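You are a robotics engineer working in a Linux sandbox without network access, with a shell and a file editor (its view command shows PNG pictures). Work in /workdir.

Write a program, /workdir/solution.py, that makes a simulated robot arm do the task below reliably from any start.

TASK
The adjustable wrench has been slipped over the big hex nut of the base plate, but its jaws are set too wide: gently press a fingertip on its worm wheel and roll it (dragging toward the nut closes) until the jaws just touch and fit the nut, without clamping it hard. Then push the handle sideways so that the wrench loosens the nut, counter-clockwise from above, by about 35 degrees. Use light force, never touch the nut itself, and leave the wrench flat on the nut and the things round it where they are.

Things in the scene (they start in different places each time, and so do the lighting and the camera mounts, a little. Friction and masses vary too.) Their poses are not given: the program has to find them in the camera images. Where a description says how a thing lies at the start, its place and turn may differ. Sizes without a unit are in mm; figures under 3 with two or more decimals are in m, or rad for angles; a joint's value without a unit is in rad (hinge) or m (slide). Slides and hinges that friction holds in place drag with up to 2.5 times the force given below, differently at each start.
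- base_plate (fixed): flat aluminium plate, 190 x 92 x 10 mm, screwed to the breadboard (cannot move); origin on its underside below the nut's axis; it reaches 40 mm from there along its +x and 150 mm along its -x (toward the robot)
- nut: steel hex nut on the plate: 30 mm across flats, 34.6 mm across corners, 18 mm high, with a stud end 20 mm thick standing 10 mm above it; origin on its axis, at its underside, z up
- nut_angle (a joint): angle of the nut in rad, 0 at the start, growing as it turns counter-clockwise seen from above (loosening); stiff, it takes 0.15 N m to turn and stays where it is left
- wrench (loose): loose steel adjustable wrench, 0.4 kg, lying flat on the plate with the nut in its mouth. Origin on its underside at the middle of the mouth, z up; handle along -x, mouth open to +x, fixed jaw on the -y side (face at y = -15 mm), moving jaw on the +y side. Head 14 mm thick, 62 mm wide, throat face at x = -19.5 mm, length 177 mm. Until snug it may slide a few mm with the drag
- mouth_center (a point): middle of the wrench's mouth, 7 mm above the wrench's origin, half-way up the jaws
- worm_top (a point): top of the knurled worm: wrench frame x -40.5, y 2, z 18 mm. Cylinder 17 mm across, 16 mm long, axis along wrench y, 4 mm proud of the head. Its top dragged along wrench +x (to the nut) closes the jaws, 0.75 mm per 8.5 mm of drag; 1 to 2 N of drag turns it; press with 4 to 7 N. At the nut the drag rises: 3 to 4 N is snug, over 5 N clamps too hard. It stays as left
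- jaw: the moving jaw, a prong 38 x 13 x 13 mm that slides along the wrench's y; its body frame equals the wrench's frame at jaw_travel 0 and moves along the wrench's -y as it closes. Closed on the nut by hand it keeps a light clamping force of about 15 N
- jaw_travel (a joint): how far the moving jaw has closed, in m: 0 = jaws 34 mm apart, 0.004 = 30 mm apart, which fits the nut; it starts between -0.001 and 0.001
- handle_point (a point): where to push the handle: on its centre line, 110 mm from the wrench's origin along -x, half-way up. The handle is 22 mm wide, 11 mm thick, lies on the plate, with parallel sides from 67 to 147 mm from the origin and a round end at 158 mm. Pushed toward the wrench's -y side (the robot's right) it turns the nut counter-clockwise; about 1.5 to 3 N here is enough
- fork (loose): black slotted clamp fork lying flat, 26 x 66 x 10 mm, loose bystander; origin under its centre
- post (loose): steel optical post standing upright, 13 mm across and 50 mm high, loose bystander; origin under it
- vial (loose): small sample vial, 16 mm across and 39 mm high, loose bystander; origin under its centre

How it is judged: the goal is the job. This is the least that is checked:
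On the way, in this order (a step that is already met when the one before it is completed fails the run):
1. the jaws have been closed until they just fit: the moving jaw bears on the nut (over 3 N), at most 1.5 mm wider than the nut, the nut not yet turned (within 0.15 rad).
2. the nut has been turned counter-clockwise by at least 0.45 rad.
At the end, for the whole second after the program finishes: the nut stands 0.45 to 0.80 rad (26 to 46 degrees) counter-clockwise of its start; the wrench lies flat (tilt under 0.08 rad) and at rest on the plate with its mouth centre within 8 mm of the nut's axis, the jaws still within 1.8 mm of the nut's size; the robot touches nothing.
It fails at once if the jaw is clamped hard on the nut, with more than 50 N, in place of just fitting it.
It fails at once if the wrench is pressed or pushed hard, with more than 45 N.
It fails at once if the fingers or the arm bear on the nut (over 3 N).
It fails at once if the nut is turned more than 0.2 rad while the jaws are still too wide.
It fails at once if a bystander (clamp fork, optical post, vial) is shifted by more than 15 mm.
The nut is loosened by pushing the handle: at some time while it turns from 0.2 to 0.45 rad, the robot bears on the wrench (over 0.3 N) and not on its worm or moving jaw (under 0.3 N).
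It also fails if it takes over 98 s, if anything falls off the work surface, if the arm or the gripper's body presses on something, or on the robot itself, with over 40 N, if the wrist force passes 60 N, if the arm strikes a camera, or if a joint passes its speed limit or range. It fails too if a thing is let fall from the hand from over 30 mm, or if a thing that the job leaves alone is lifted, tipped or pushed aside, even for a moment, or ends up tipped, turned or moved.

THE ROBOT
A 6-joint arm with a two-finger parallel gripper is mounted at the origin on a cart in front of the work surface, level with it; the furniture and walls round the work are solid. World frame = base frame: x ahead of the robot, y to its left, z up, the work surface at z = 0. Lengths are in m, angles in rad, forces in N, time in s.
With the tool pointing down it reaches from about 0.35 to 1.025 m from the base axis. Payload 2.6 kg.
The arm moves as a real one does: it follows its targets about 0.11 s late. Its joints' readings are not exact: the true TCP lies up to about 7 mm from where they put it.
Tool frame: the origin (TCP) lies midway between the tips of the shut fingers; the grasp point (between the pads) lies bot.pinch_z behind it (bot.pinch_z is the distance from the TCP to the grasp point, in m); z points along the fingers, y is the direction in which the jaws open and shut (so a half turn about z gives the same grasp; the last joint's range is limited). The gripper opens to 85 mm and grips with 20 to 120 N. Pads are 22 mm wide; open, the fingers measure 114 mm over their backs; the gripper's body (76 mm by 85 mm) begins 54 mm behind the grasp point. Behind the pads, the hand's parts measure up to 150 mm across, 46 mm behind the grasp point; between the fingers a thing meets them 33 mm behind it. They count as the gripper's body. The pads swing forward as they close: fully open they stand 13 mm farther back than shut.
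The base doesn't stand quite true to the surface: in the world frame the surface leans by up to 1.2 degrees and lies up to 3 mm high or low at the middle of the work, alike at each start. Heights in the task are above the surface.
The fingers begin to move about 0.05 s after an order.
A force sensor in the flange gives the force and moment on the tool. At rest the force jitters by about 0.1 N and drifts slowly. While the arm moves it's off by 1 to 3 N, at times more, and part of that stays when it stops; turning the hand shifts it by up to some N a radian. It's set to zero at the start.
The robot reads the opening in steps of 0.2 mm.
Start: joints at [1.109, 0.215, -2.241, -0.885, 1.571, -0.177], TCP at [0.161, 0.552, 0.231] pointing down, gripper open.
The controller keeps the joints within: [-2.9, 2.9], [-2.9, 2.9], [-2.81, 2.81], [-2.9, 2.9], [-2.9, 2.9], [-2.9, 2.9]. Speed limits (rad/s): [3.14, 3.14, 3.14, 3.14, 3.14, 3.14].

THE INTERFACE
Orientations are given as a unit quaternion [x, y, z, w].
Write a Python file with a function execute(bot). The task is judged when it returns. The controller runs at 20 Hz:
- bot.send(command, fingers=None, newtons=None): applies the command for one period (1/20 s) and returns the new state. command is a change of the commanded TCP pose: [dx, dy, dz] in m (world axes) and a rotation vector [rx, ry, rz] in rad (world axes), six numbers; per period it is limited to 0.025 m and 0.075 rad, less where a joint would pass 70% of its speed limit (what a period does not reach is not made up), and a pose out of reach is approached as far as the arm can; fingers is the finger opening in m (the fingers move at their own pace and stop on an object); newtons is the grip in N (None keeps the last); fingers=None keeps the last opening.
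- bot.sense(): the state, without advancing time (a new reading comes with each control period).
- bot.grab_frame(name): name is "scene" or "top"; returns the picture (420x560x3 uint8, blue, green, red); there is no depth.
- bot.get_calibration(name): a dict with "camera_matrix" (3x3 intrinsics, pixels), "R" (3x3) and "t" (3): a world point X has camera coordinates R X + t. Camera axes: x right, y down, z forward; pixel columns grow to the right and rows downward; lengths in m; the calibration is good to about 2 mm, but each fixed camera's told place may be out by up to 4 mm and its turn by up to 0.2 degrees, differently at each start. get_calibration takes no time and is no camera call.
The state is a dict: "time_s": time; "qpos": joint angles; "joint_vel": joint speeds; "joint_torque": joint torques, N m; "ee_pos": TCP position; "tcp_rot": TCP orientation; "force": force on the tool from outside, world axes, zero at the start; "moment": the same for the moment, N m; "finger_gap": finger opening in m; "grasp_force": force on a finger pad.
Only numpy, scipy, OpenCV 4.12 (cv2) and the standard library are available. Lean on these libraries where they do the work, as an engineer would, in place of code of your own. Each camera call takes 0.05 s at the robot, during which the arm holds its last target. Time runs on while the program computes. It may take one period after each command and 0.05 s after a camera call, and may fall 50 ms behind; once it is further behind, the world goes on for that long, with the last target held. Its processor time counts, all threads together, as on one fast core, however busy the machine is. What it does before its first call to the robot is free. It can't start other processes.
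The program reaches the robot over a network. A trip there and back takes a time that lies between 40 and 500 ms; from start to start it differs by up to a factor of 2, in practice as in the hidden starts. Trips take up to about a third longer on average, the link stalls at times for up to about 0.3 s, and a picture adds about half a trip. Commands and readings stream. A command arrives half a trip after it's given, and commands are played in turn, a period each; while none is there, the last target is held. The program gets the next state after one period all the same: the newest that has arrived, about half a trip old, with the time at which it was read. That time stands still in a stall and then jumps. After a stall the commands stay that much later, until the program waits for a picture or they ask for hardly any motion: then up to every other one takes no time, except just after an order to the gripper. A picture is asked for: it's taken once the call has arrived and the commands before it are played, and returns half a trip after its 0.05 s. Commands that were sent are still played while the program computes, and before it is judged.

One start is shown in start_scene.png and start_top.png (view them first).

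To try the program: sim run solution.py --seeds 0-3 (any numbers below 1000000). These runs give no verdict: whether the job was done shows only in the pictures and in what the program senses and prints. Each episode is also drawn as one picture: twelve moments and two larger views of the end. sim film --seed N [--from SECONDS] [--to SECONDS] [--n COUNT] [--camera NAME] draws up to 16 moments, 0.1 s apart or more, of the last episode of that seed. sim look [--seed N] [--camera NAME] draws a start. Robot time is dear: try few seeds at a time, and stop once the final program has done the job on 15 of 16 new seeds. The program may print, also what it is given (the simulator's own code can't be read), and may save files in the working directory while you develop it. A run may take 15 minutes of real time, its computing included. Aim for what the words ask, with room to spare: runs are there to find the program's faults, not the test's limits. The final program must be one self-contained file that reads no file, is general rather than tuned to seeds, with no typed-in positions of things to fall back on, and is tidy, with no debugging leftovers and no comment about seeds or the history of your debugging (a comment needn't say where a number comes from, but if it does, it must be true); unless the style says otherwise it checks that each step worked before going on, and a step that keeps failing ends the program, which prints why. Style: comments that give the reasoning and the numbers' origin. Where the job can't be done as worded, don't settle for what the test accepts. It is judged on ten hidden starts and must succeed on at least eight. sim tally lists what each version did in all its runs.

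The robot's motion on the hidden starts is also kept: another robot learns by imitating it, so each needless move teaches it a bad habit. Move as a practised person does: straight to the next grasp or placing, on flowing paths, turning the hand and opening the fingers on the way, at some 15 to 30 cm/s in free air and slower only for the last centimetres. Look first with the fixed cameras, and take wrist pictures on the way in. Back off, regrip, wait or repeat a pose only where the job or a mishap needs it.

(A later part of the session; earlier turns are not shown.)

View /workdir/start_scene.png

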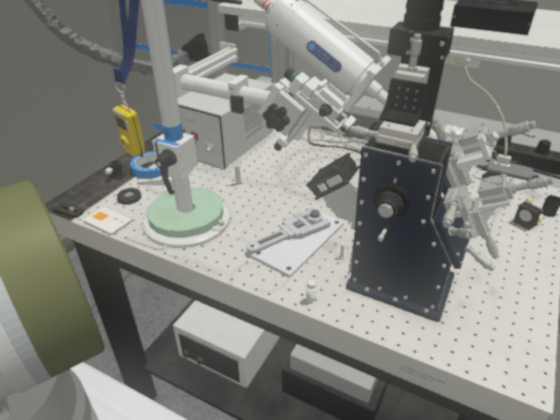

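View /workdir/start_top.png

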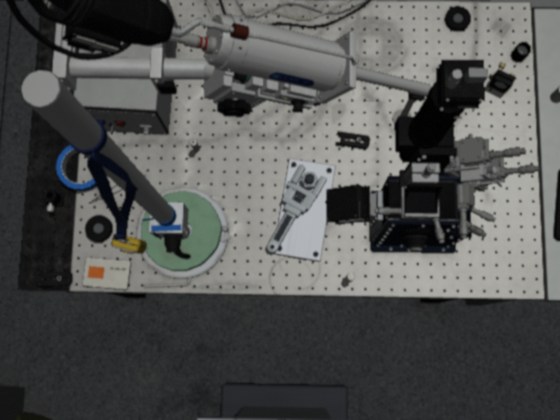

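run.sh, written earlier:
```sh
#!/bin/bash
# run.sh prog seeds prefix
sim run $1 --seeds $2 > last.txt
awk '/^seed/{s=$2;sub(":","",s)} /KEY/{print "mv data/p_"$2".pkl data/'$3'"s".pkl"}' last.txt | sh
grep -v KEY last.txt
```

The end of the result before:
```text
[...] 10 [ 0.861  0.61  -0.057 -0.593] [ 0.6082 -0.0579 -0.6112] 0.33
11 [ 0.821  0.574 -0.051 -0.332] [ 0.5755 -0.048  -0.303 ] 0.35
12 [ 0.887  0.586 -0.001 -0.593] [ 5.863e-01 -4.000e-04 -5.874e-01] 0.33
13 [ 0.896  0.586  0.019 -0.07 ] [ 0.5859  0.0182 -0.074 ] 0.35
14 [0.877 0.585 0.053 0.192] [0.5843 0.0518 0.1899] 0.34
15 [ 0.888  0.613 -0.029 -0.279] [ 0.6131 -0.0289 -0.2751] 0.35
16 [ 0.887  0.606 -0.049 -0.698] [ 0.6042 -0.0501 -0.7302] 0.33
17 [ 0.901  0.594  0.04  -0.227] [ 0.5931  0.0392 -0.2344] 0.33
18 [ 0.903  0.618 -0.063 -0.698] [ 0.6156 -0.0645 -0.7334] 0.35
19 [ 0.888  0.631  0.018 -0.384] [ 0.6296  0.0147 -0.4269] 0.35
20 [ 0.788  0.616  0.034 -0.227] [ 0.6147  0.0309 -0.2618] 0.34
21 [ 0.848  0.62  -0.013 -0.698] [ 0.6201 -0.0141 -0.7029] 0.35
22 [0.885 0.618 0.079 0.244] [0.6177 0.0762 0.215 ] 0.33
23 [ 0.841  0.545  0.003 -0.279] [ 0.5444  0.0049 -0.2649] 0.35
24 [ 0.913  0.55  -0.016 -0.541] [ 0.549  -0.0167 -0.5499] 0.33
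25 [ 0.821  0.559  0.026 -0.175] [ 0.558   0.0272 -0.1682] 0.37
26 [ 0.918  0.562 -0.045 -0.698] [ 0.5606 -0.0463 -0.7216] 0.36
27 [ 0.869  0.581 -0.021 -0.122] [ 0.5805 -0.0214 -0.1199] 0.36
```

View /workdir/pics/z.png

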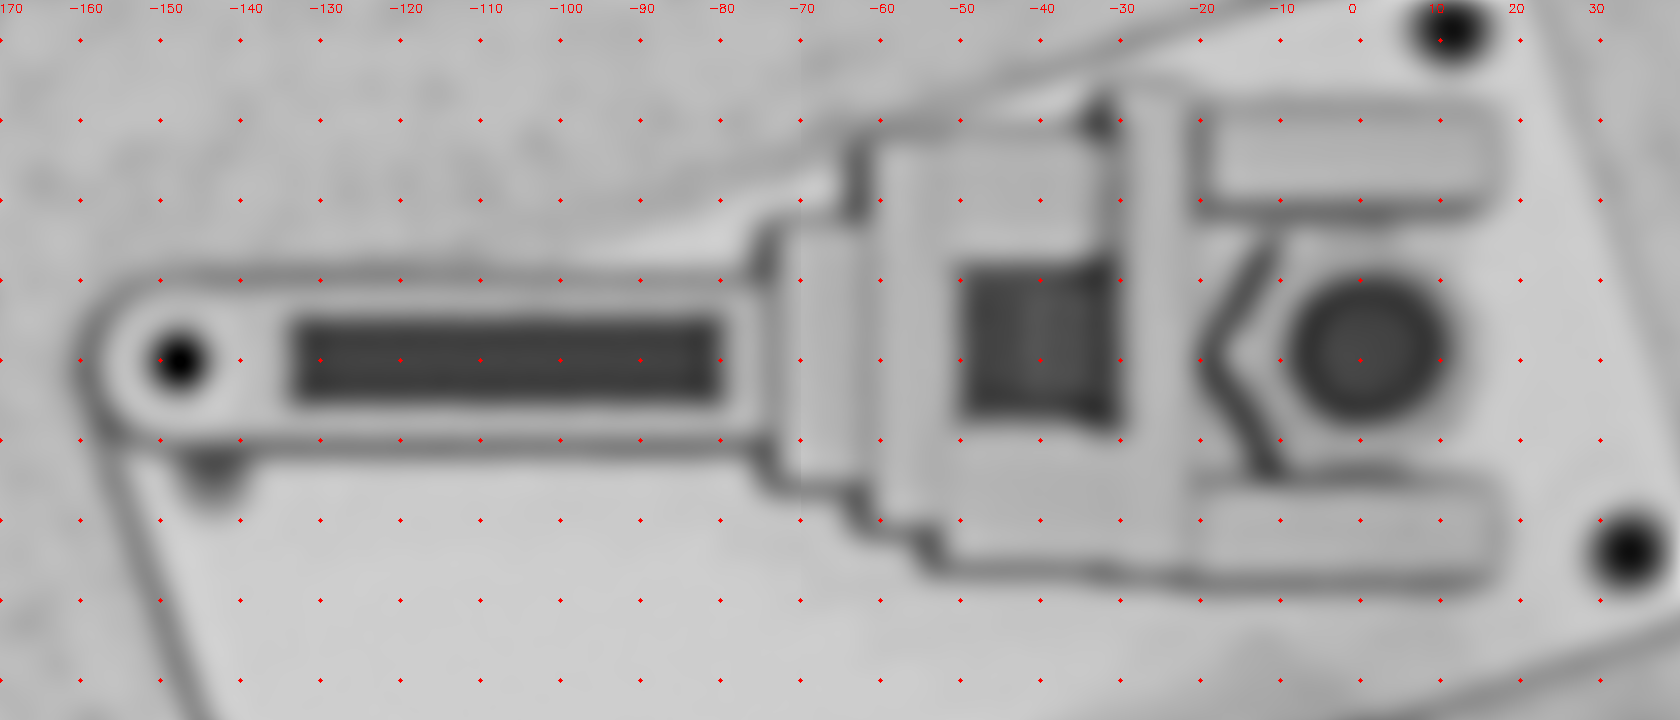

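```bash
cd /workdir; cat > ex1.py <<'E'
import numpy as np,pickle
from scipy.spatial.transform import Rotation as Ro, Slerp
from scipy.interpolate import CubicSpline
def execute(bot):
    s=bot.sense();C={'p':s['ee_pos'].copy(),'R':Ro.from_quat(s['tcp_rot']),'s':s,'tag':''};L=[];d={'log':L,'pics':[]}
    for n in('top','scene'):d['cal_'+n]=bot.get_calibration(n);d[n]=[bot.grab_frame(n)]
    def step(p=None,R=None):
        p=C['p'] if p is None else p;R=C['R'] if R is None else R
        s=bot.send(np.r_[p-C['p'],(R*C['R'].inv()).as_rotvec()],0.,40);C.update(p=p.copy(),R=R,s=s);L.append(dict(s,cmd=p.copy(),cR=R.as_quat(),tag=C['tag']));return s
    def move(pts,R,T):
        P=np.array([C['p'],*pts]);u=np.r_[0,np.cumsum(np.linalg.norm(np.diff(P,axis=0),axis=1))];sp=CubicSpline(u/u[-1],P,bc_type='natural');sl=Slerp([0,1],Ro.concatenate([C['R'],R]))
        for t in np.linspace(0,1,int(T*20)+1)[1:]:
            k=(1-np.cos(np.pi*t))/2
            if np.linalg.norm(step(sp(k),sl(k))['force'])>14:raise RuntimeError('hit')
    def wait(n):return np.mean([step()['force'] for _ in range(n)][n//2:],0)
    def pic():d['pics'].append(dict(s=C['s'],top=bot.grab_frame('top'),scene=bot.grab_frame('scene')))
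    try:
        a=-.2113;ex=np.array([np.cos(a),np.sin(a),0]);ey=np.array([-ex[1],ex[0],0]);ez=np.array([0,0,1.])
        w=np.array([.5769,.0296,.028])-.0405*ex+.002*ey
        R=Ro.from_euler('z',a)*Ro.from_euler('x',np.pi)
        C['tag']='go';move([[.28,.29,.21],[.385,.09,.17],w-.004*ex+.02*ez],R,5);wait(20);pic();f0=wait(20)
        C['tag']='down';move([C['p']-.008*ez],R,.6)
        for i in range(250):
            if step(C['p']-.0001*ez)['force'][2]-f0[2]>3:break
        C['tag']='hold';wait(20);pic()
        def reg(v):
            e=C['s']['force'][2]-f0[2]-5.5;step(C['p']+v+ez*np.clip(e*8e-6,-1e-4,1e-4))
        C['tag']='reg'
        for i in range(30):reg(0)
        C['tag']='drag'
        for i in range(50):reg(ex*.0002)
        C['tag']='hold';wait(15);pic()
        C['tag']='up';move([C['p']+.01*ez],R,.6);wait(20);pic()
    except RuntimeError as e:print(e)
    print('KEY',1);pickle.dump(d,open('data/p_1.pkl','wb'))
E
./run.sh ex1.py 9 e; cat > lg.py <<'E'
import pickle,numpy as np,cv2
np.set_printoptions(precision=2,suppress=True,linewidth=200)
d=pickle.load(open('data/e9.pkl','rb'))
for i,s in enumerate(d['log']):
    if i%(6 if s['tag']=='go' else 3)==0:print(i,s['tag'],round(s['time_s'],2),s['cmd']*1e3,(s['ee_pos']-s['cmd'])*1e3,s['force'],s['moment']*100,s['finger_gap'])
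P=d['pics']
if P:cv2.imwrite('pics/z.png',np.vstack([cv2.resize(np.hstack([P[0]['scene'],P[0]['top']]),(1680,630)),np.hstack([cv2.resize(p['scene'][160:244,220:304],(420,420),interpolation=cv2.INTER_CUBIC) for p in P])]))
E
python3 lg.py
```

View /workdir/pics/z.png

```text
seed 9: ran (28.62 s)
  peaks (forces smoothed over 0.04 s; joint_speed as a share of its limit): {'wrist_N': 6.36, 'joint_speed': 0.22}
  printed:
seed 9 drawn, picture: /workdir/pics/film_29_9.png
1 run
0 go 0.33 [160.21 550.27 226.77] [0.02 0.35 0.15] [-0.11 -0.14 -0.27] [-0.73 -0.2   0.5 ] 0.08544
6 go 0.63 [163.82 542.95 226.27] [-2.86  7.58  1.58] [-1.03  0.35 -1.31] [0.51 0.01 0.83] 0.05408
12 go 0.93 [172.73 524.89 225.04] [-5.36 14.21  5.2 ] [ 0.41 -0.08 -0.3 ] [-0.22  0.39  0.28] 0.007200000000000001
18 go 1.23 [186.6  496.66 223.13] [-8.76 21.46  6.1 ] [-0.4   0.69 -0.73] [-0.51  0.83  0.1 ] 0.0
24 go 1.52 [204.86 459.   220.61] [-11.72  27.77   6.56] [ 0.4  -0.58 -1.01] [-0.33  0.31  1.74] 0.0
30 go 1.83 [226.72 412.72 217.57] [-13.33  32.18   6.87] [ 0.46 -2.05 -0.52] [-0.34 -1.14  2.17] 0.0
36 go 2.13 [251.16 358.62 214.13] [-14.89  37.34   7.42] [-0.34  0.21 -0.27] [0.06 0.14 2.89] 0.0
42 go 2.43 [276.99 297.46 210.44] [-15.55  41.87   7.88] [-0.77  0.48 -0.74] [-0.96  0.41  1.47] 0.0
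48 go 2.73 [303.32 231.09 206.17] [-15.81  44.99   8.66] [-0.38 -0.47  0.17] [-1.75 -0.62  2.56] 0.0
54 go 3.03 [331.48 166.95 198.32] [-17.21  43.06  11.79] [-1.34 -2.99 -0.03] [-10.78  -3.09   1.66] 0.0
60 go 3.33 [363.33 113.97 183.43] [-20.1   37.87  20.55] [-0.74 -2.37  1.28] [-1.05  2.84  4.22] 0.0
66 go 3.62 [399.59  78.47 159.77] [-26.82  25.79  25.71] [-2.67 -1.53 -0.39] [-2.81  2.63  4.08] 0.0
72 go 3.92 [437.76  59.26 130.17] [-28.13  14.18  29.43] [-2.75 -1.99  0.06] [-0.63 -0.65  5.03] 0.0
78 go 4.23 [473.1   49.66 100.67] [-24.45   7.24  27.9 ] [-1.99 -1.91 -0.14] [ 0.27 -0.03  6.4 ] 0.0
84 go 4.53 [501.99  44.83  75.77] [-19.48   4.22  24.11] [-2.98 -2.16  0.17] [-0.34  0.01  7.42] 0.0
90 go 4.83 [522.19  42.25  58.17] [-12.82   2.75  18.18] [-2.63 -2.09 -0.49] [ 0.66 -1.27  6.61] 0.0
96 go 5.11 [532.51  41.04  49.14] [-6.72  2.   11.19] [-2.76 -1.82  0.08] [ 0.5  -2.36  5.65] 0.0
102 go 5.42 [533.81  40.89  48.  ] [0.24 1.21 4.93] [-2.46 -1.92 -0.35] [ 1.05 -1.56  7.16] 0.0
108 go 5.72 [533.81  40.89  48.  ] [0.88 1.16 4.68] [-3.04 -2.   -0.75] [ 0.64 -0.24  7.89] 0.0
114 go 6.02 [533.81  40.89  48.  ] [0.97 1.14 4.72] [-3.09 -1.88 -0.28] [ 0.25 -0.23  7.2 ] 0.0
120 go 6.71 [533.81  40.89  48.  ] [0.78 1.47 4.34] [-2.72 -1.76 -0.68] [ 0.68 -0.53  7.29] 0.0
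126 go 7.01 [533.81  40.89  48.  ] [0.77 1.64 4.34] [-3.09 -2.26 -0.69] [ 0.2  -0.54  6.8 ] 0.0
132 go 7.29 [533.81  40.89  48.  ] [0.78 1.65 4.35] [-2.84 -2.14 -0.51] [ 0.97 -1.54  8.06] 0.0
138 go 7.6 [533.81  40.89  48.  ] [0.77 1.65 4.34] [-2.98 -2.32 -0.69] [ 0.38 -0.6   7.7 ] 0.0
141 down 7.76 [533.81  40.89  47.46] [0.77 1.65 4.88] [-2.92 -2.16 -0.79] [ 0.66 -0.32  7.07] 0.0
144 down 7.91 [533.81  40.89  45.04] [0.78 1.67 7.13] [-3.04 -2.12 -0.92] [ 0.17 -1.05  7.47] 0.0
147 down 8.06 [533.81  40.89  42.  ] [0.91 1.66 8.33] [-2.85 -1.96 -0.49] [ 0.31 -0.29  8.44] 0.0
150 down 8.21 [533.81  40.89  40.14] [0.82 1.65 7.09] [-3.19 -2.3  -0.3 ] [0.99 0.25 8.11] 0.0
153 down 8.36 [533.81  40.89  39.8 ] [0.69 1.65 5.02] [-3.56 -2.08 -0.71] [ 1.36 -1.21  7.92] 0.0
156 down 8.51 [533.81  40.89  39.5 ] [0.85 1.65 4.88] [-3.26 -2.23 -0.57] [ 0.18 -2.13  7.67] 0.0
159 down 8.64 [533.81  40.89  39.2 ] [0.94 1.64 5.07] [-3.27 -1.83 -0.3 ] [0.71 0.11 7.09] 0.0
162 down 8.81 [533.81  40.89  38.9 ] [0.91 1.64 5.01] [-3.09 -1.76 -0.18] [-0.16 -0.52  8.8 ] 0.0
165 down 8.95 [533.81  40.89  38.6 ] [0.89 1.64 4.99] [-3.45 -1.61 -0.63] [ 0.84 -0.71  7.27] 0.0
168 down 9.11 [533.81  40.89  38.3 ] [0.88 1.64 4.96] [-3.29 -2.06 -0.79] [0.38 0.62 8.24] 0.0
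171 down 9.26 [533.81  40.89  38.  ] [0.87 1.64 4.95] [-2.97 -2.   -0.36] [1.   0.03 7.08] 0.0
174 down 9.41 [533.81  40.89  37.7 ] [0.88 1.64 4.94] [-2.9  -1.76 -0.31] [ 0.31 -0.21  6.91] 0.0
177 down 9.55 [533.81  40.89  37.4 ] [0.87 1.64 4.96] [-2.81 -1.85 -0.53] [0.98 0.71 7.05] 0.0
180 down 9.71 [533.81  40.89  37.1 ] [0.87 1.64 4.95] [-3.24 -2.23 -0.18] [ 0.59 -0.25  7.56] 0.0
183 down 9.86 [533.81  40.89  36.8 ] [0.87 1.65 4.94] [-2.95 -2.27  0.08] [ 0.91 -1.58  7.85] 0.0
186 down 9.99 [533.81  40.89  36.5 ] [0.87 1.64 4.98] [-2.89 -2.27 -0.12] [0.65 1.23 7.27] 0.0
189 down 10.14 [533.81  40.89  36.2 ] [0.88 1.64 4.98] [-3.14 -1.93 -0.36] [ 0.85 -1.15  8.05] 0.0
192 down 10.31 [533.81  40.89  35.9 ] [0.87 1.64 4.95] [-3.15 -2.16 -0.42] [1.6  0.04 7.9 ] 0.0
195 down 10.45 [533.81  40.89  35.6 ] [0.87 1.64 4.96] [-3.14 -1.91 -0.35] [ 0.69 -0.95  7.57] 0.0
198 down 10.6 [533.81  40.89  35.3 ] [0.87 1.64 4.96] [-3.16 -2.01 -0.25] [ 1.31 -1.37  5.99] 0.0
201 down 10.75 [533.81  40.89  35.  ] [0.87 1.64 4.96] [-3.19 -1.9  -0.27] [ 1.01 -0.5   6.87] 0.0
204 down 10.91 [533.81  40.89  34.7 ] [0.87 1.64 4.94] [-2.96 -2.29 -0.15] [-0.17 -1.35  6.91] 0.0
207 down 11.05 [533.81  40.89  34.4 ] [0.86 1.64 4.96] [-3.32 -1.83 -0.2 ] [-0.77  0.61  6.65] 0.0
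210 down 11.21 [533.81  40.89  34.1 ] [0.87 1.64 4.95] [-3.15 -1.98 -0.68] [ 1.94 -1.44  7.5 ] 0.0
213 down 11.35 [533.81  40.89  33.8 ] [0.87 1.64 4.96] [-3.47 -2.13 -0.41] [ 1.76 -0.32  8.11] 0.0
216 down 11.5 [533.81  40.89  33.5 ] [0.87 1.64 4.97] [-3.43 -2.3   0.02] [ 0.72 -0.61  7.23] 0.0
219 down 11.66 [533.81  40.89  33.2 ] [0.87 1.64 4.94] [-3.35 -2.23 -0.47] [1.07 0.05 7.74] 0.0
222 down 11.8 [533.81  40.89  32.9 ] [0.87 1.64 4.97] [-3.4  -2.05 -0.41] [ 0.48 -0.32  7.1 ] 0.0
225 down 11.95 [533.81  40.89  32.6 ] [0.87 1.64 4.96] [-3.05 -2.4  -0.67] [ 0.12 -0.21  7.87] 0.0
228 down 12.11 [533.81  40.89  32.3 ] [0.87 1.64 4.95] [-3.44 -2.25 -0.36] [0.51 1.25 7.09] 0.0
231 down 12.25 [533.81  40.89  32.  ] [0.87 1.64 4.97] [-3.06 -2.2  -0.57] [ 1.7  -0.89  6.55] 0.0
234 down 12.41 [533.81  40.89  31.7 ] [0.89 1.64 5.12] [-3.23 -2.01 -0.27] [0.92 0.84 7.62] 0.0
237 down 12.56 [533.81  40.89  31.4 ] [0.88 1.64 5.12] [-2.87 -2.29 -0.55] [1.22 0.13 7.7 ] 0.0
240 down 12.69 [533.81  40.89  31.1 ] [0.86 1.65 5.14] [-2.78 -2.42 -0.11] [ 0.79 -0.26  7.09] 0.0
243 down 12.86 [533.81  40.89  30.8 ] [0.87 1.64 5.11] [-3.02 -2.58 -0.22] [ 0.16 -0.8   8.5 ] 0.0
246 down 13.01 [533.81  40.89  30.5 ] [0.87 1.64 5.11] [-3.11 -2.45 -0.16] [ 1.88 -0.62  7.91] 0.0
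249 down 13.16 [533.81  40.89  30.2 ] [0.88 1.65 5.11] [-3.32 -2.5   0.03] [0.5  0.81 8.24] 0.0
252 down 13.31 [533.81  40.89  29.9 ] [0.86 1.64 5.11] [-3.02 -2.95 -0.25] [ 1.16 -0.06  8.04] 0.0
255 down 13.46 [533.81  40.89  29.6 ] [0.88 1.64 5.11] [-3.55 -2.44 -0.14] [ 2.16 -0.49  7.26] 0.0
258 down 13.59 [533.81  40.89  29.3 ] [0.87 1.64 5.14] [-3.21 -2.53 -0.37] [ 0.44 -0.95  8.69] 0.0
261 down 13.76 [533.81  40.89  29.  ] [0.87 1.64 5.12] [-3.21 -2.27 -0.63] [ 0.06 -1.61  7.4 ] 0.0
264 down 13.91 [533.81  40.89  28.7 ] [0.87 1.64 5.11] [-3.26 -2.52 -0.41] [ 0.46 -2.14  7.03] 0.0
267 down 14.04 [533.81  40.89  28.4 ] [0.88 1.64 5.15] [-3.19 -2.39 -0.5 ] [0.35 0.66 7.79] 0.0
270 down 14.18 [533.81  40.89  28.1 ] [0.87 1.64 5.17] [-2.89 -2.71 -0.78] [-0.54  0.85  7.85] 0.0
273 down 14.33 [533.81  40.89  27.8 ] [0.87 1.64 5.16] [-2.68 -2.43 -0.49] [0.04 1.54 6.04] 0.0
276 down 14.51 [533.81  40.89  27.5 ] [0.86 1.64 5.11] [-2.88 -2.71 -0.76] [ 0.53 -1.47  7.5 ] 0.0
279 down 14.65 [533.81  40.89  27.2 ] [0.87 1.64 5.13] [-3.03 -2.63 -0.59] [0.38 0.27 8.11] 0.0
282 down 14.8 [533.81  40.89  26.9 ] [0.87 1.64 5.13] [-3.08 -2.42 -0.61] [ 1.09 -0.    8.34] 0.0
285 down 14.95 [533.81  40.89  26.6 ] [0.87 1.64 5.13] [-2.79 -2.49 -0.28] [-0.13  0.11  7.36] 0.0
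288 down 15.11 [533.81  40.89  26.3 ] [0.86 1.64 5.11] [-3.25 -1.97 -0.33] [ 0.9  -0.44  7.17] 0.0
291 down 15.26 [533.81  40.89  26.  ] [0.87 1.64 5.11] [-3.32 -2.36 -0.14] [ 0.   -1.53  7.94] 0.0
294 down 15.41 [533.81  40.89  25.7 ] [0.86 1.64 5.11] [-2.88 -2.31 -0.29] [ 1.26 -0.84  7.53] 0.0
297 down 15.55 [533.81  40.89  25.4 ] [0.87 1.64 5.13] [-3.07 -2.16 -0.42] [ 0.81 -0.33  7.7 ] 0.0
300 down 15.71 [533.81  40.89  25.1 ] [0.87 1.64 5.11] [-2.74 -2.21 -0.37] [0.47 0.27 6.95] 0.0
303 down 15.85 [533.81  40.89  24.8 ] [0.86 1.64 5.13] [-2.99 -2.17  0.  ] [ 1.24 -0.    6.37] 0.0
306 down 16.01 [533.81  40.89  24.5 ] [0.87 1.64 5.11] [-3.11 -2.37 -0.21] [1.21 0.87 6.09] 0.0
309 down 16.16 [533.81  40.89  24.2 ] [0.87 1.64 5.11] [-3.11 -2.14 -0.11] [-0.31 -1.02  7.54] 0.0
312 down 16.31 [533.81  40.89  23.9 ] [0.86 1.64 5.11] [-3.21 -1.76 -0.27] [0.85 0.32 6.82] 0.0
315 down 16.45 [533.81  40.89  23.6 ] [0.87 1.64 5.13] [-2.89 -1.67 -0.45] [0.66 0.31 5.96] 0.0
318 down 16.6 [533.81  40.89  23.3 ] [0.87 1.64 5.13] [-2.97 -2.08 -0.29] [-0.29 -0.94  8.36] 0.0
321 down 16.74 [533.81  40.89  23.  ] [0.87 1.64 5.14] [-2.94 -2.46 -0.38] [ 1.77 -0.55  7.35] 0.0
324 down 16.91 [533.81  40.89  22.7 ] [0.86 1.64 5.1 ] [-3.26 -2.34 -0.59] [0.79 0.11 6.83] 0.0
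327 down 17.06 [533.81  40.89  22.4 ] [0.87 1.64 5.11] [-2.9  -2.36 -0.36] [ 0.83 -0.13  7.71] 0.0
330 down 17.21 [533.81  40.89  22.1 ] [0.87 1.64 5.11] [-3.23 -2.31 -0.41] [ 1.19 -0.94  7.29] 0.0
333 down 17.36 [533.81  40.89  21.8 ] [0.87 1.65 5.11] [-3.26 -2.62 -0.59] [ 1.07 -0.33  7.53] 0.0
336 down 17.51 [533.81  40.89  21.5 ] [0.87 1.64 5.11] [-3.25 -2.32 -0.03] [ 0.56 -0.62  7.34] 0.0
339 down 17.66 [533.81  40.89  21.2 ] [0.87 1.64 5.11] [-3.21 -2.26  0.28] [ 0.55 -0.49  7.14] 0.0
342 down 17.79 [533.81  40.89  20.9 ] [0.86 1.64 5.14] [-3.12 -2.17  0.27] [0.11 0.65 7.44] 0.0
345 down 17.95 [533.81  40.89  20.6 ] [0.87 1.64 5.13] [-2.8  -2.2   0.13] [1.17 0.36 8.41] 0.0
348 down 18.1 [533.81  40.89  20.3 ] [0.87 1.64 5.13] [-3.61 -2.   -0.07] [1.53 0.06 7.53] 0.0
351 down 18.25 [533.81  40.89  20.  ] [0.87 1.64 5.13] [-3.12 -2.15 -0.03] [2.12 1.51 6.76] 0.0
354 down 18.41 [533.81  40.89  19.7 ] [0.87 1.64 5.1 ] [-3.11 -2.   -0.28] [ 1.08 -0.54  6.96] 0.0
357 down 18.56 [533.81  40.89  19.4 ] [0.87 1.64 5.11] [-3.05 -1.9   0.2 ] [2.11 0.54 7.3 ] 0.0
360 down 18.69 [533.81  40.89  19.1 ] [0.87 1.64 5.15] [-3.12 -2.06 -0.01] [ 0.28 -0.86  6.26] 0.0
363 down 18.85 [533.81  40.89  18.8 ] [0.94 1.64 5.3 ] [-4.33 -1.96  2.43] [ 1.5  27.33  6.29] 0.0
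366 hold 19.01 [533.81  40.89  18.8 ] [1.17 1.61 5.22] [-5.02 -1.8   4.72] [ 1.17 35.37  7.51] 0.0
369 hold 19.16 [533.81  40.89  18.8 ] [1.42 1.55 5.18] [-4.99 -2.33  6.09] [-1.66 36.92  7.01] -0.0
372 hold 19.3 [533.81  40.89  18.8 ] [1.46 1.54 5.18] [-4.66 -2.32  6.27] [-2.23 37.39  6.6 ] -0.0
375 hold 19.46 [533.81  40.89  18.8 ] [1.45 1.54 5.18] [-4.85 -1.74  5.72] [-3.94 35.23  7.55] -0.0
378 hold 19.6 [533.81  40.89  18.8 ] [1.45 1.54 5.18] [-4.59 -2.11  5.93] [-3.11 37.24  5.92] -0.0
381 hold 19.76 [533.81  40.89  18.8 ] [1.46 1.54 5.18] [-4.63 -2.49  6.17] [-1.67 36.78  8.24] -0.0
384 reg 20.25 [533.81  40.89  18.81] [1.46 1.54 5.17] [-4.94 -2.49  6.2 ] [-1.62 37.99  7.17] -0.0
387 reg 20.41 [533.81  40.89  18.84] [1.46 1.54 5.14] [-4.44 -2.1   6.23] [-1.51 35.22  6.27] -0.0
390 reg 20.55 [533.81  40.89  18.87] [1.45 1.55 5.1 ] [-5.02 -2.33  6.14] [-1.69 36.11  7.98] -0.0
393 reg 20.7 [533.81  40.89  18.9 ] [1.46 1.54 5.08] [-4.57 -2.26  6.05] [-1.48 35.96  7.31] -0.0
396 reg 20.86 [533.81  40.89  18.93] [1.45 1.54 5.04] [-4.94 -1.97  6.11] [-2.15 37.38  7.93] -0.0
399 reg 21.01 [533.81  40.89  18.96] [1.45 1.54 5.02] [-4.65 -2.22  5.99] [-1.38 37.41  7.67] -0.0
402 reg 21.16 [533.81  40.89  18.98] [1.46 1.55 4.99] [-4.79 -2.36  6.33] [-3.06 36.66  6.68] -0.0
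405 reg 21.3 [533.81  40.89  19.02] [1.46 1.54 4.96] [-4.67 -1.9   6.33] [-0.8  35.71  6.98] -0.0
408 reg 21.46 [533.81  40.89  19.05] [1.45 1.54 4.93] [-4.8  -2.31  5.97] [-1.12 37.13  7.29] -0.0
411 reg 21.61 [533.81  40.89  19.08] [1.46 1.54 4.9 ] [-4.53 -2.28  6.06] [-2.31 37.05  6.82] -0.0
414 drag 21.75 [534.    40.85  19.1 ] [1.26 1.58 4.88] [-4.4  -2.18  6.18] [-1.89 37.3   5.38] -0.0
417 drag 21.91 [534.59  40.72  19.13] [0.67 1.71 4.84] [-4.78 -2.31  6.  ] [-1.97 35.87  7.11] -0.0
420 drag 22.06 [535.18  40.59  19.16] [0.67 1.78 4.89] [-4.41 -2.32  4.29] [ 0.35 35.7   7.27] -0.0
423 drag 22.2 [535.76  40.47  19.12] [0.74 1.87 5.02] [-4.45 -1.79  1.79] [ 3.17 26.73  5.84] 0.0
426 drag 22.35 [536.35  40.34  19.08] [0.61 1.92 4.9 ] [-4.92 -1.91  5.61] [ 1.17 38.48  6.8 ] -0.0
429 drag 22.51 [536.94  40.22  19.1 ] [0.72 1.92 4.84] [-4.72 -2.27  5.59] [-5.52 35.23  5.97] -0.0
432 drag 22.66 [537.52  40.09  19.12] [0.73 1.93 4.77] [-4.72 -2.64  5.95] [-11.41  30.63   5.82] 0.0
435 drag 22.81 [538.11  39.97  19.15] [0.71 1.95 4.67] [-4.73 -2.92  5.87] [-15.86  24.57   7.38] 0.0
438 drag 22.95 [538.7   39.84  19.17] [0.64 1.98 4.57] [-4.3  -2.53  5.23] [-20.02  19.63   6.63] 0.0
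441 drag 23.11 [539.28  39.71  19.18] [0.61 2.01 4.44] [-4.41 -3.36  4.98] [-23.11  16.3    8.86] 0.0
444 drag 23.26 [539.87  39.59  19.17] [0.47 2.05 4.29] [-3.8  -3.32  5.24] [-26.12   7.62   8.23] 0.0
447 drag 23.4 [540.46  39.46  19.17] [0.33 2.1  4.15] [-3.77 -2.81  4.8 ] [-29.41   5.44   8.61] 0.0
450 drag 23.56 [541.04  39.34  19.17] [0.17 2.15 3.93] [-3.32 -3.27  4.87] [-31.67  -1.7    7.77] 0.0
453 drag 23.71 [541.63  39.21  19.17] [-0.02  2.23  3.75] [-3.36 -2.55  5.39] [-9.06  2.1   8.09] 0.0
456 drag 23.86 [542.22  39.08  19.17] [-0.13  2.21  3.6 ] [-3.3  -2.62  4.36] [-6.1  -2.31  7.93] 0.0
459 drag 24.0 [542.8   38.96  19.17] [-0.31  2.23  3.44] [-2.83 -2.25  4.32] [-1.4  -9.67  8.52] -0.0
462 drag 24.15 [543.39  38.83  19.15] [-0.56  2.21  3.38] [-3.11 -1.72  2.81] [13.74 -8.14  7.01] -0.0
465 hold 24.31 [543.59  38.79  19.14] [-0.49  2.04  3.49] [-3.42 -1.61  0.77] [8.13 1.04 7.92] -0.0
468 hold 24.46 [543.59  38.79  19.14] [0.21 1.64 3.87] [-2.96 -2.   -0.55] [ 0.59 -1.36  7.2 ] 0.0
471 hold 24.61 [543.59  38.79  19.14] [0.49 1.58 4.18] [-3.09 -1.86 -0.67] [0.36 0.3  6.54] 0.0
474 hold 24.76 [543.59  38.79  19.14] [0.6  1.56 4.3 ] [-3.18 -2.25 -0.46] [ 0.8  -1.57  6.95] 0.0
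477 hold 24.91 [543.59  38.79  19.14] [0.66 1.56 4.36] [-3.23 -1.86 -0.56] [ 0.32 -0.13  7.03] 0.0
480 up 25.43 [543.59  38.79  19.81] [0.69 1.55 3.71] [-3.45 -2.2  -0.34] [ 0.38 -2.5   6.55] 0.0
483 up 25.52 [543.59  38.79  22.84] [0.76 1.54 0.85] [-2.99 -2.22 -0.63] [1.37 0.24 8.4 ] 0.0
486 up 25.73 [543.59  38.79  26.64] [2.1  1.4  0.56] [-2.68 -2.43 -0.69] [ 1.   -0.87  6.86] 0.0
489 up 25.86 [543.59  38.79  28.97] [3.1  1.3  1.82] [-3.85 -2.06 -1.01] [ 0.01 -1.26  8.19] 0.0
492 up 26.02 [543.59  38.79  29.14] [2.77 1.36 4.9 ] [-3.21 -2.09 -0.62] [-0.08 -0.35  6.67] 0.0
495 up 26.07 [543.59  38.79  29.14] [2.38 1.38 5.12] [-3.32 -2.21 -0.72] [-0.54  1.64  7.96] 0.0
498 up 26.32 [543.59  38.79  29.14] [1.23 1.5  4.78] [-3.16 -1.68 -0.66] [ 0.55 -0.19  7.57] 0.0
501 up 26.46 [543.59  38.79  29.14] [1.08 1.51 4.72] [-2.92 -1.92 -0.65] [ 0.5  -1.11  6.76] 0.0
504 up 26.61 [543.59  38.79  29.14] [1.   1.52 4.69] [-3.19 -1.78 -0.59] [ 0.79 -0.35  5.99] 0.0
507 up 26.77 [543.59  38.79  29.14] [0.96 1.52 4.67] [-3.4  -1.55 -0.49] [-0.44 -0.97  7.03] 0.0
510 up 26.92 [543.59  38.79  29.14] [0.95 1.52 4.67] [-2.87 -2.09 -0.56] [ 0.2  -1.3   7.02] 0.0
```

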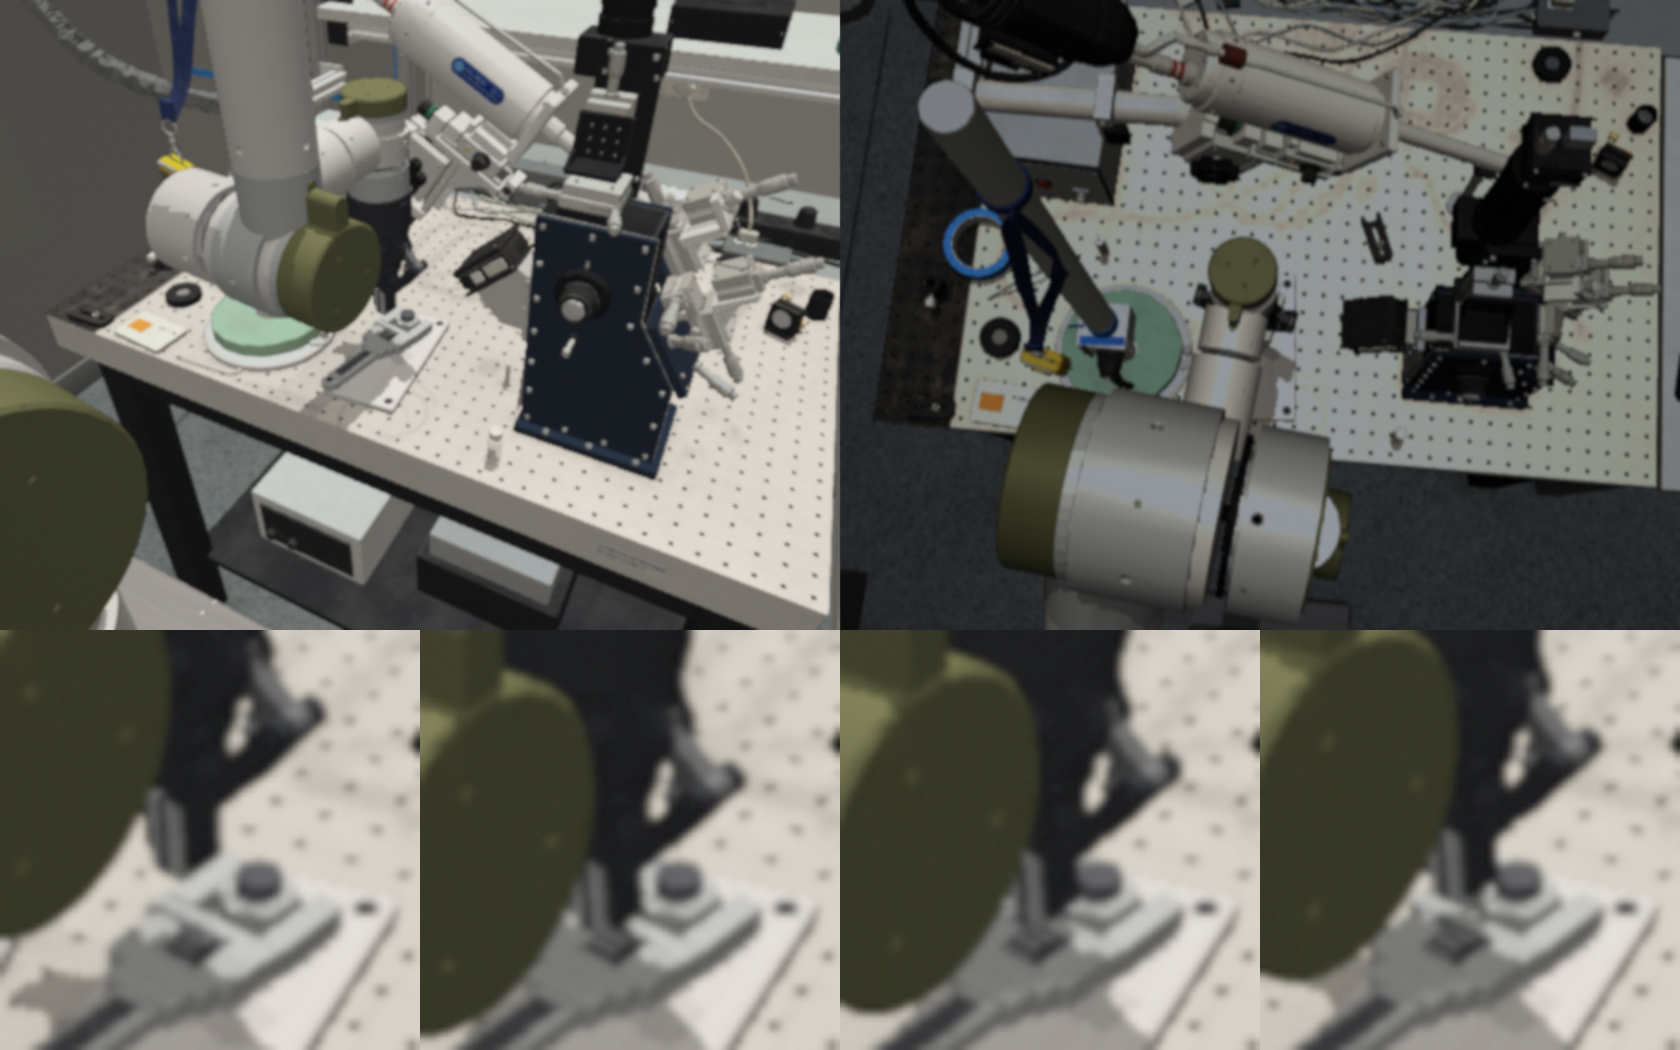

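```bash
cd /workdir; cat > pl.py <<'E'
import cv2,numpy as np
def plot(t,rows,fn='pics/z.png',W=1700,H=190,tags=None):
    out=[];col=[(0,0,220),(0,150,0),(220,0,0),(0,160,220),(200,0,200),(0,0,0)]
    t=np.array(t);X=(60+(t-t[0])/(t[-1]-t[0])*(W-70))
    for name,Y in rows:
        Y=np.array(Y).reshape(len(t),-1);im=np.full((H,W,3),255,'u1');lo,hi=Y.min(),Y.max()+1e-9;f=lambda y:H-14-(y-lo)/(hi-lo)*(H-22)
        st=10**np.floor(np.log10((hi-lo)/3));st*=[k for k in(1,2,5,10) if (hi-lo)/st/k<10][0]
        for y in np.arange(np.ceil(lo/st)*st,hi,st):cv2.line(im,(60,int(f(y))),(W,int(f(y))),(220,)*3);cv2.putText(im,'%.4g'%round(y,6),(2,int(f(y))+4),0,.4,(0,0,0))
        for s in range(int(t[0])+1,int(t[-1])+1):x=int(np.interp(s,t,X));cv2.line(im,(x,0),(x,H),(230,)*3);cv2.putText(im,str(s),(x,H-2),0,.35,(0,0,0))
        for j in range(Y.shape[1]):cv2.polylines(im,[(np.c_[X,f(Y[:,j])]*8).astype('i4')],False,col[j],1,cv2.LINE_AA,3)
        if tags is not None:
            for i in range(1,len(t)):
                if tags[i]!=tags[i-1]:cv2.line(im,(int(X[i]),0),(int(X[i]),H),(150,)*3);cv2.putText(im,tags[i][:6],(int(X[i]),28),0,.35,(90,)*3)
        cv2.putText(im,name,(70,14),0,.5,(0,0,0));out.append(im)
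    cv2.imwrite(fn,np.vstack(out))
E
cat > kin.py <<'E'
import pickle,numpy as np
from scipy.spatial.transform import Rotation as Ro
import itertools
np.set_printoptions(precision=4,suppress=True,linewidth=200)
L=pickle.load(open('data/e9.pkl','rb'))['log'];g=lambda k:np.array([s[k] for s in L])
q=g('qpos');p=g('ee_pos');R=Ro.from_quat(g('tcp_rot'));print(q[:110:15],q[400])
res=[]
for sg in itertools.product([1,-1],repeat=5):
  for a5 in 'xz':
   for a6 in 'y':
    ax=['z','y','y','y',a5,a6];s=(1,)+sg;F=[];r=Ro.identity(len(q))
    for j in range(6):r=r*Ro.from_euler(ax[j],(s[j]*q[:,j])[:,None]);F.append(r)
    e=r.inv()*R;res.append(((e*e[0].inv()).magnitude().max(),ax,s,F,e[0].as_matrix()))
res.sort(key=lambda r:r[0])
for r in res[:4]:print(r[:3],r[4])
F=[f.as_matrix() for f in res[0][3]]
cols=[np.tile([0,0,1.],(len(q),1)),F[0][:,:,1],F[1][:,:,2],F[2][:,:,2],F[3][:,:,2],R.as_matrix()[:,:,2]]
A=np.stack(cols,-1).reshape(-1,len(cols));x=np.linalg.lstsq(A,p.ravel(),rcond=None)[0];print(x,abs(A@x-p.ravel()).max())
E
python3 kin.py
```

View /workdir/pics/film_29_9.png

```text
[[ 1.1096  0.221  -2.2407 -0.8806  1.5708 -0.1775]
 [ 1.0724  0.1838 -2.2904 -0.9037  1.5708 -0.1593]
 [ 0.9167  0.0738 -2.4547 -0.96    1.57   -0.1135]
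 [ 0.5962 -0.0868 -2.6554 -1.0043  1.5693 -0.1195]
 [ 0.1436 -0.1294 -2.7706 -1.0908  1.5692 -0.2299]
 [-0.0883  0.3025 -2.6976 -1.4429  1.5692 -0.1513]
 [-0.1107  0.6239 -2.5054 -1.571   1.5684  0.0377]
 [-0.1106  0.7084 -2.4305 -1.5786  1.5678  0.1015]] [-0.1097  0.8081 -2.4161 -1.6658  1.5676  0.1016]
(np.float64(7.488863730937846e-16), ['z', 'y', 'y', 'y', 'z', 'y'], (1, 1, -1, 1, 1, -1)) [[ 0. -1. -0.]
 [ 0.  0. -1.]
 [ 1.  0.  0.]]
(np.float64(0.007781702516440476), ['z', 'y', 'y', 'y', 'z', 'y'], (1, 1, -1, 1, -1, 1)) [[ 0.  1. -0.]
 [-0.  0.  1.]
 [ 1.  0.  0.]]
(np.float64(0.0630583609714662), ['z', 'y', 'y', 'y', 'z', 'y'], (1, -1, 1, -1, -1, -1)) [[-0.      1.     -0.0037]
 [-0.0205 -0.0037 -0.9998]
 [-0.9998  0.      0.0205]]
(np.float64(0.06307871459233318), ['z', 'y', 'y', 'y', 'z', 'y'], (1, -1, 1, -1, 1, 1)) [[ 0.     -1.      0.0037]
 [ 0.0205  0.0037  0.9998]
 [-0.9998  0.      0.0205]]
[0.3252 0.1015 0.4438 0.374  0.2344 0.2381] 7.771561172376096e-16
```

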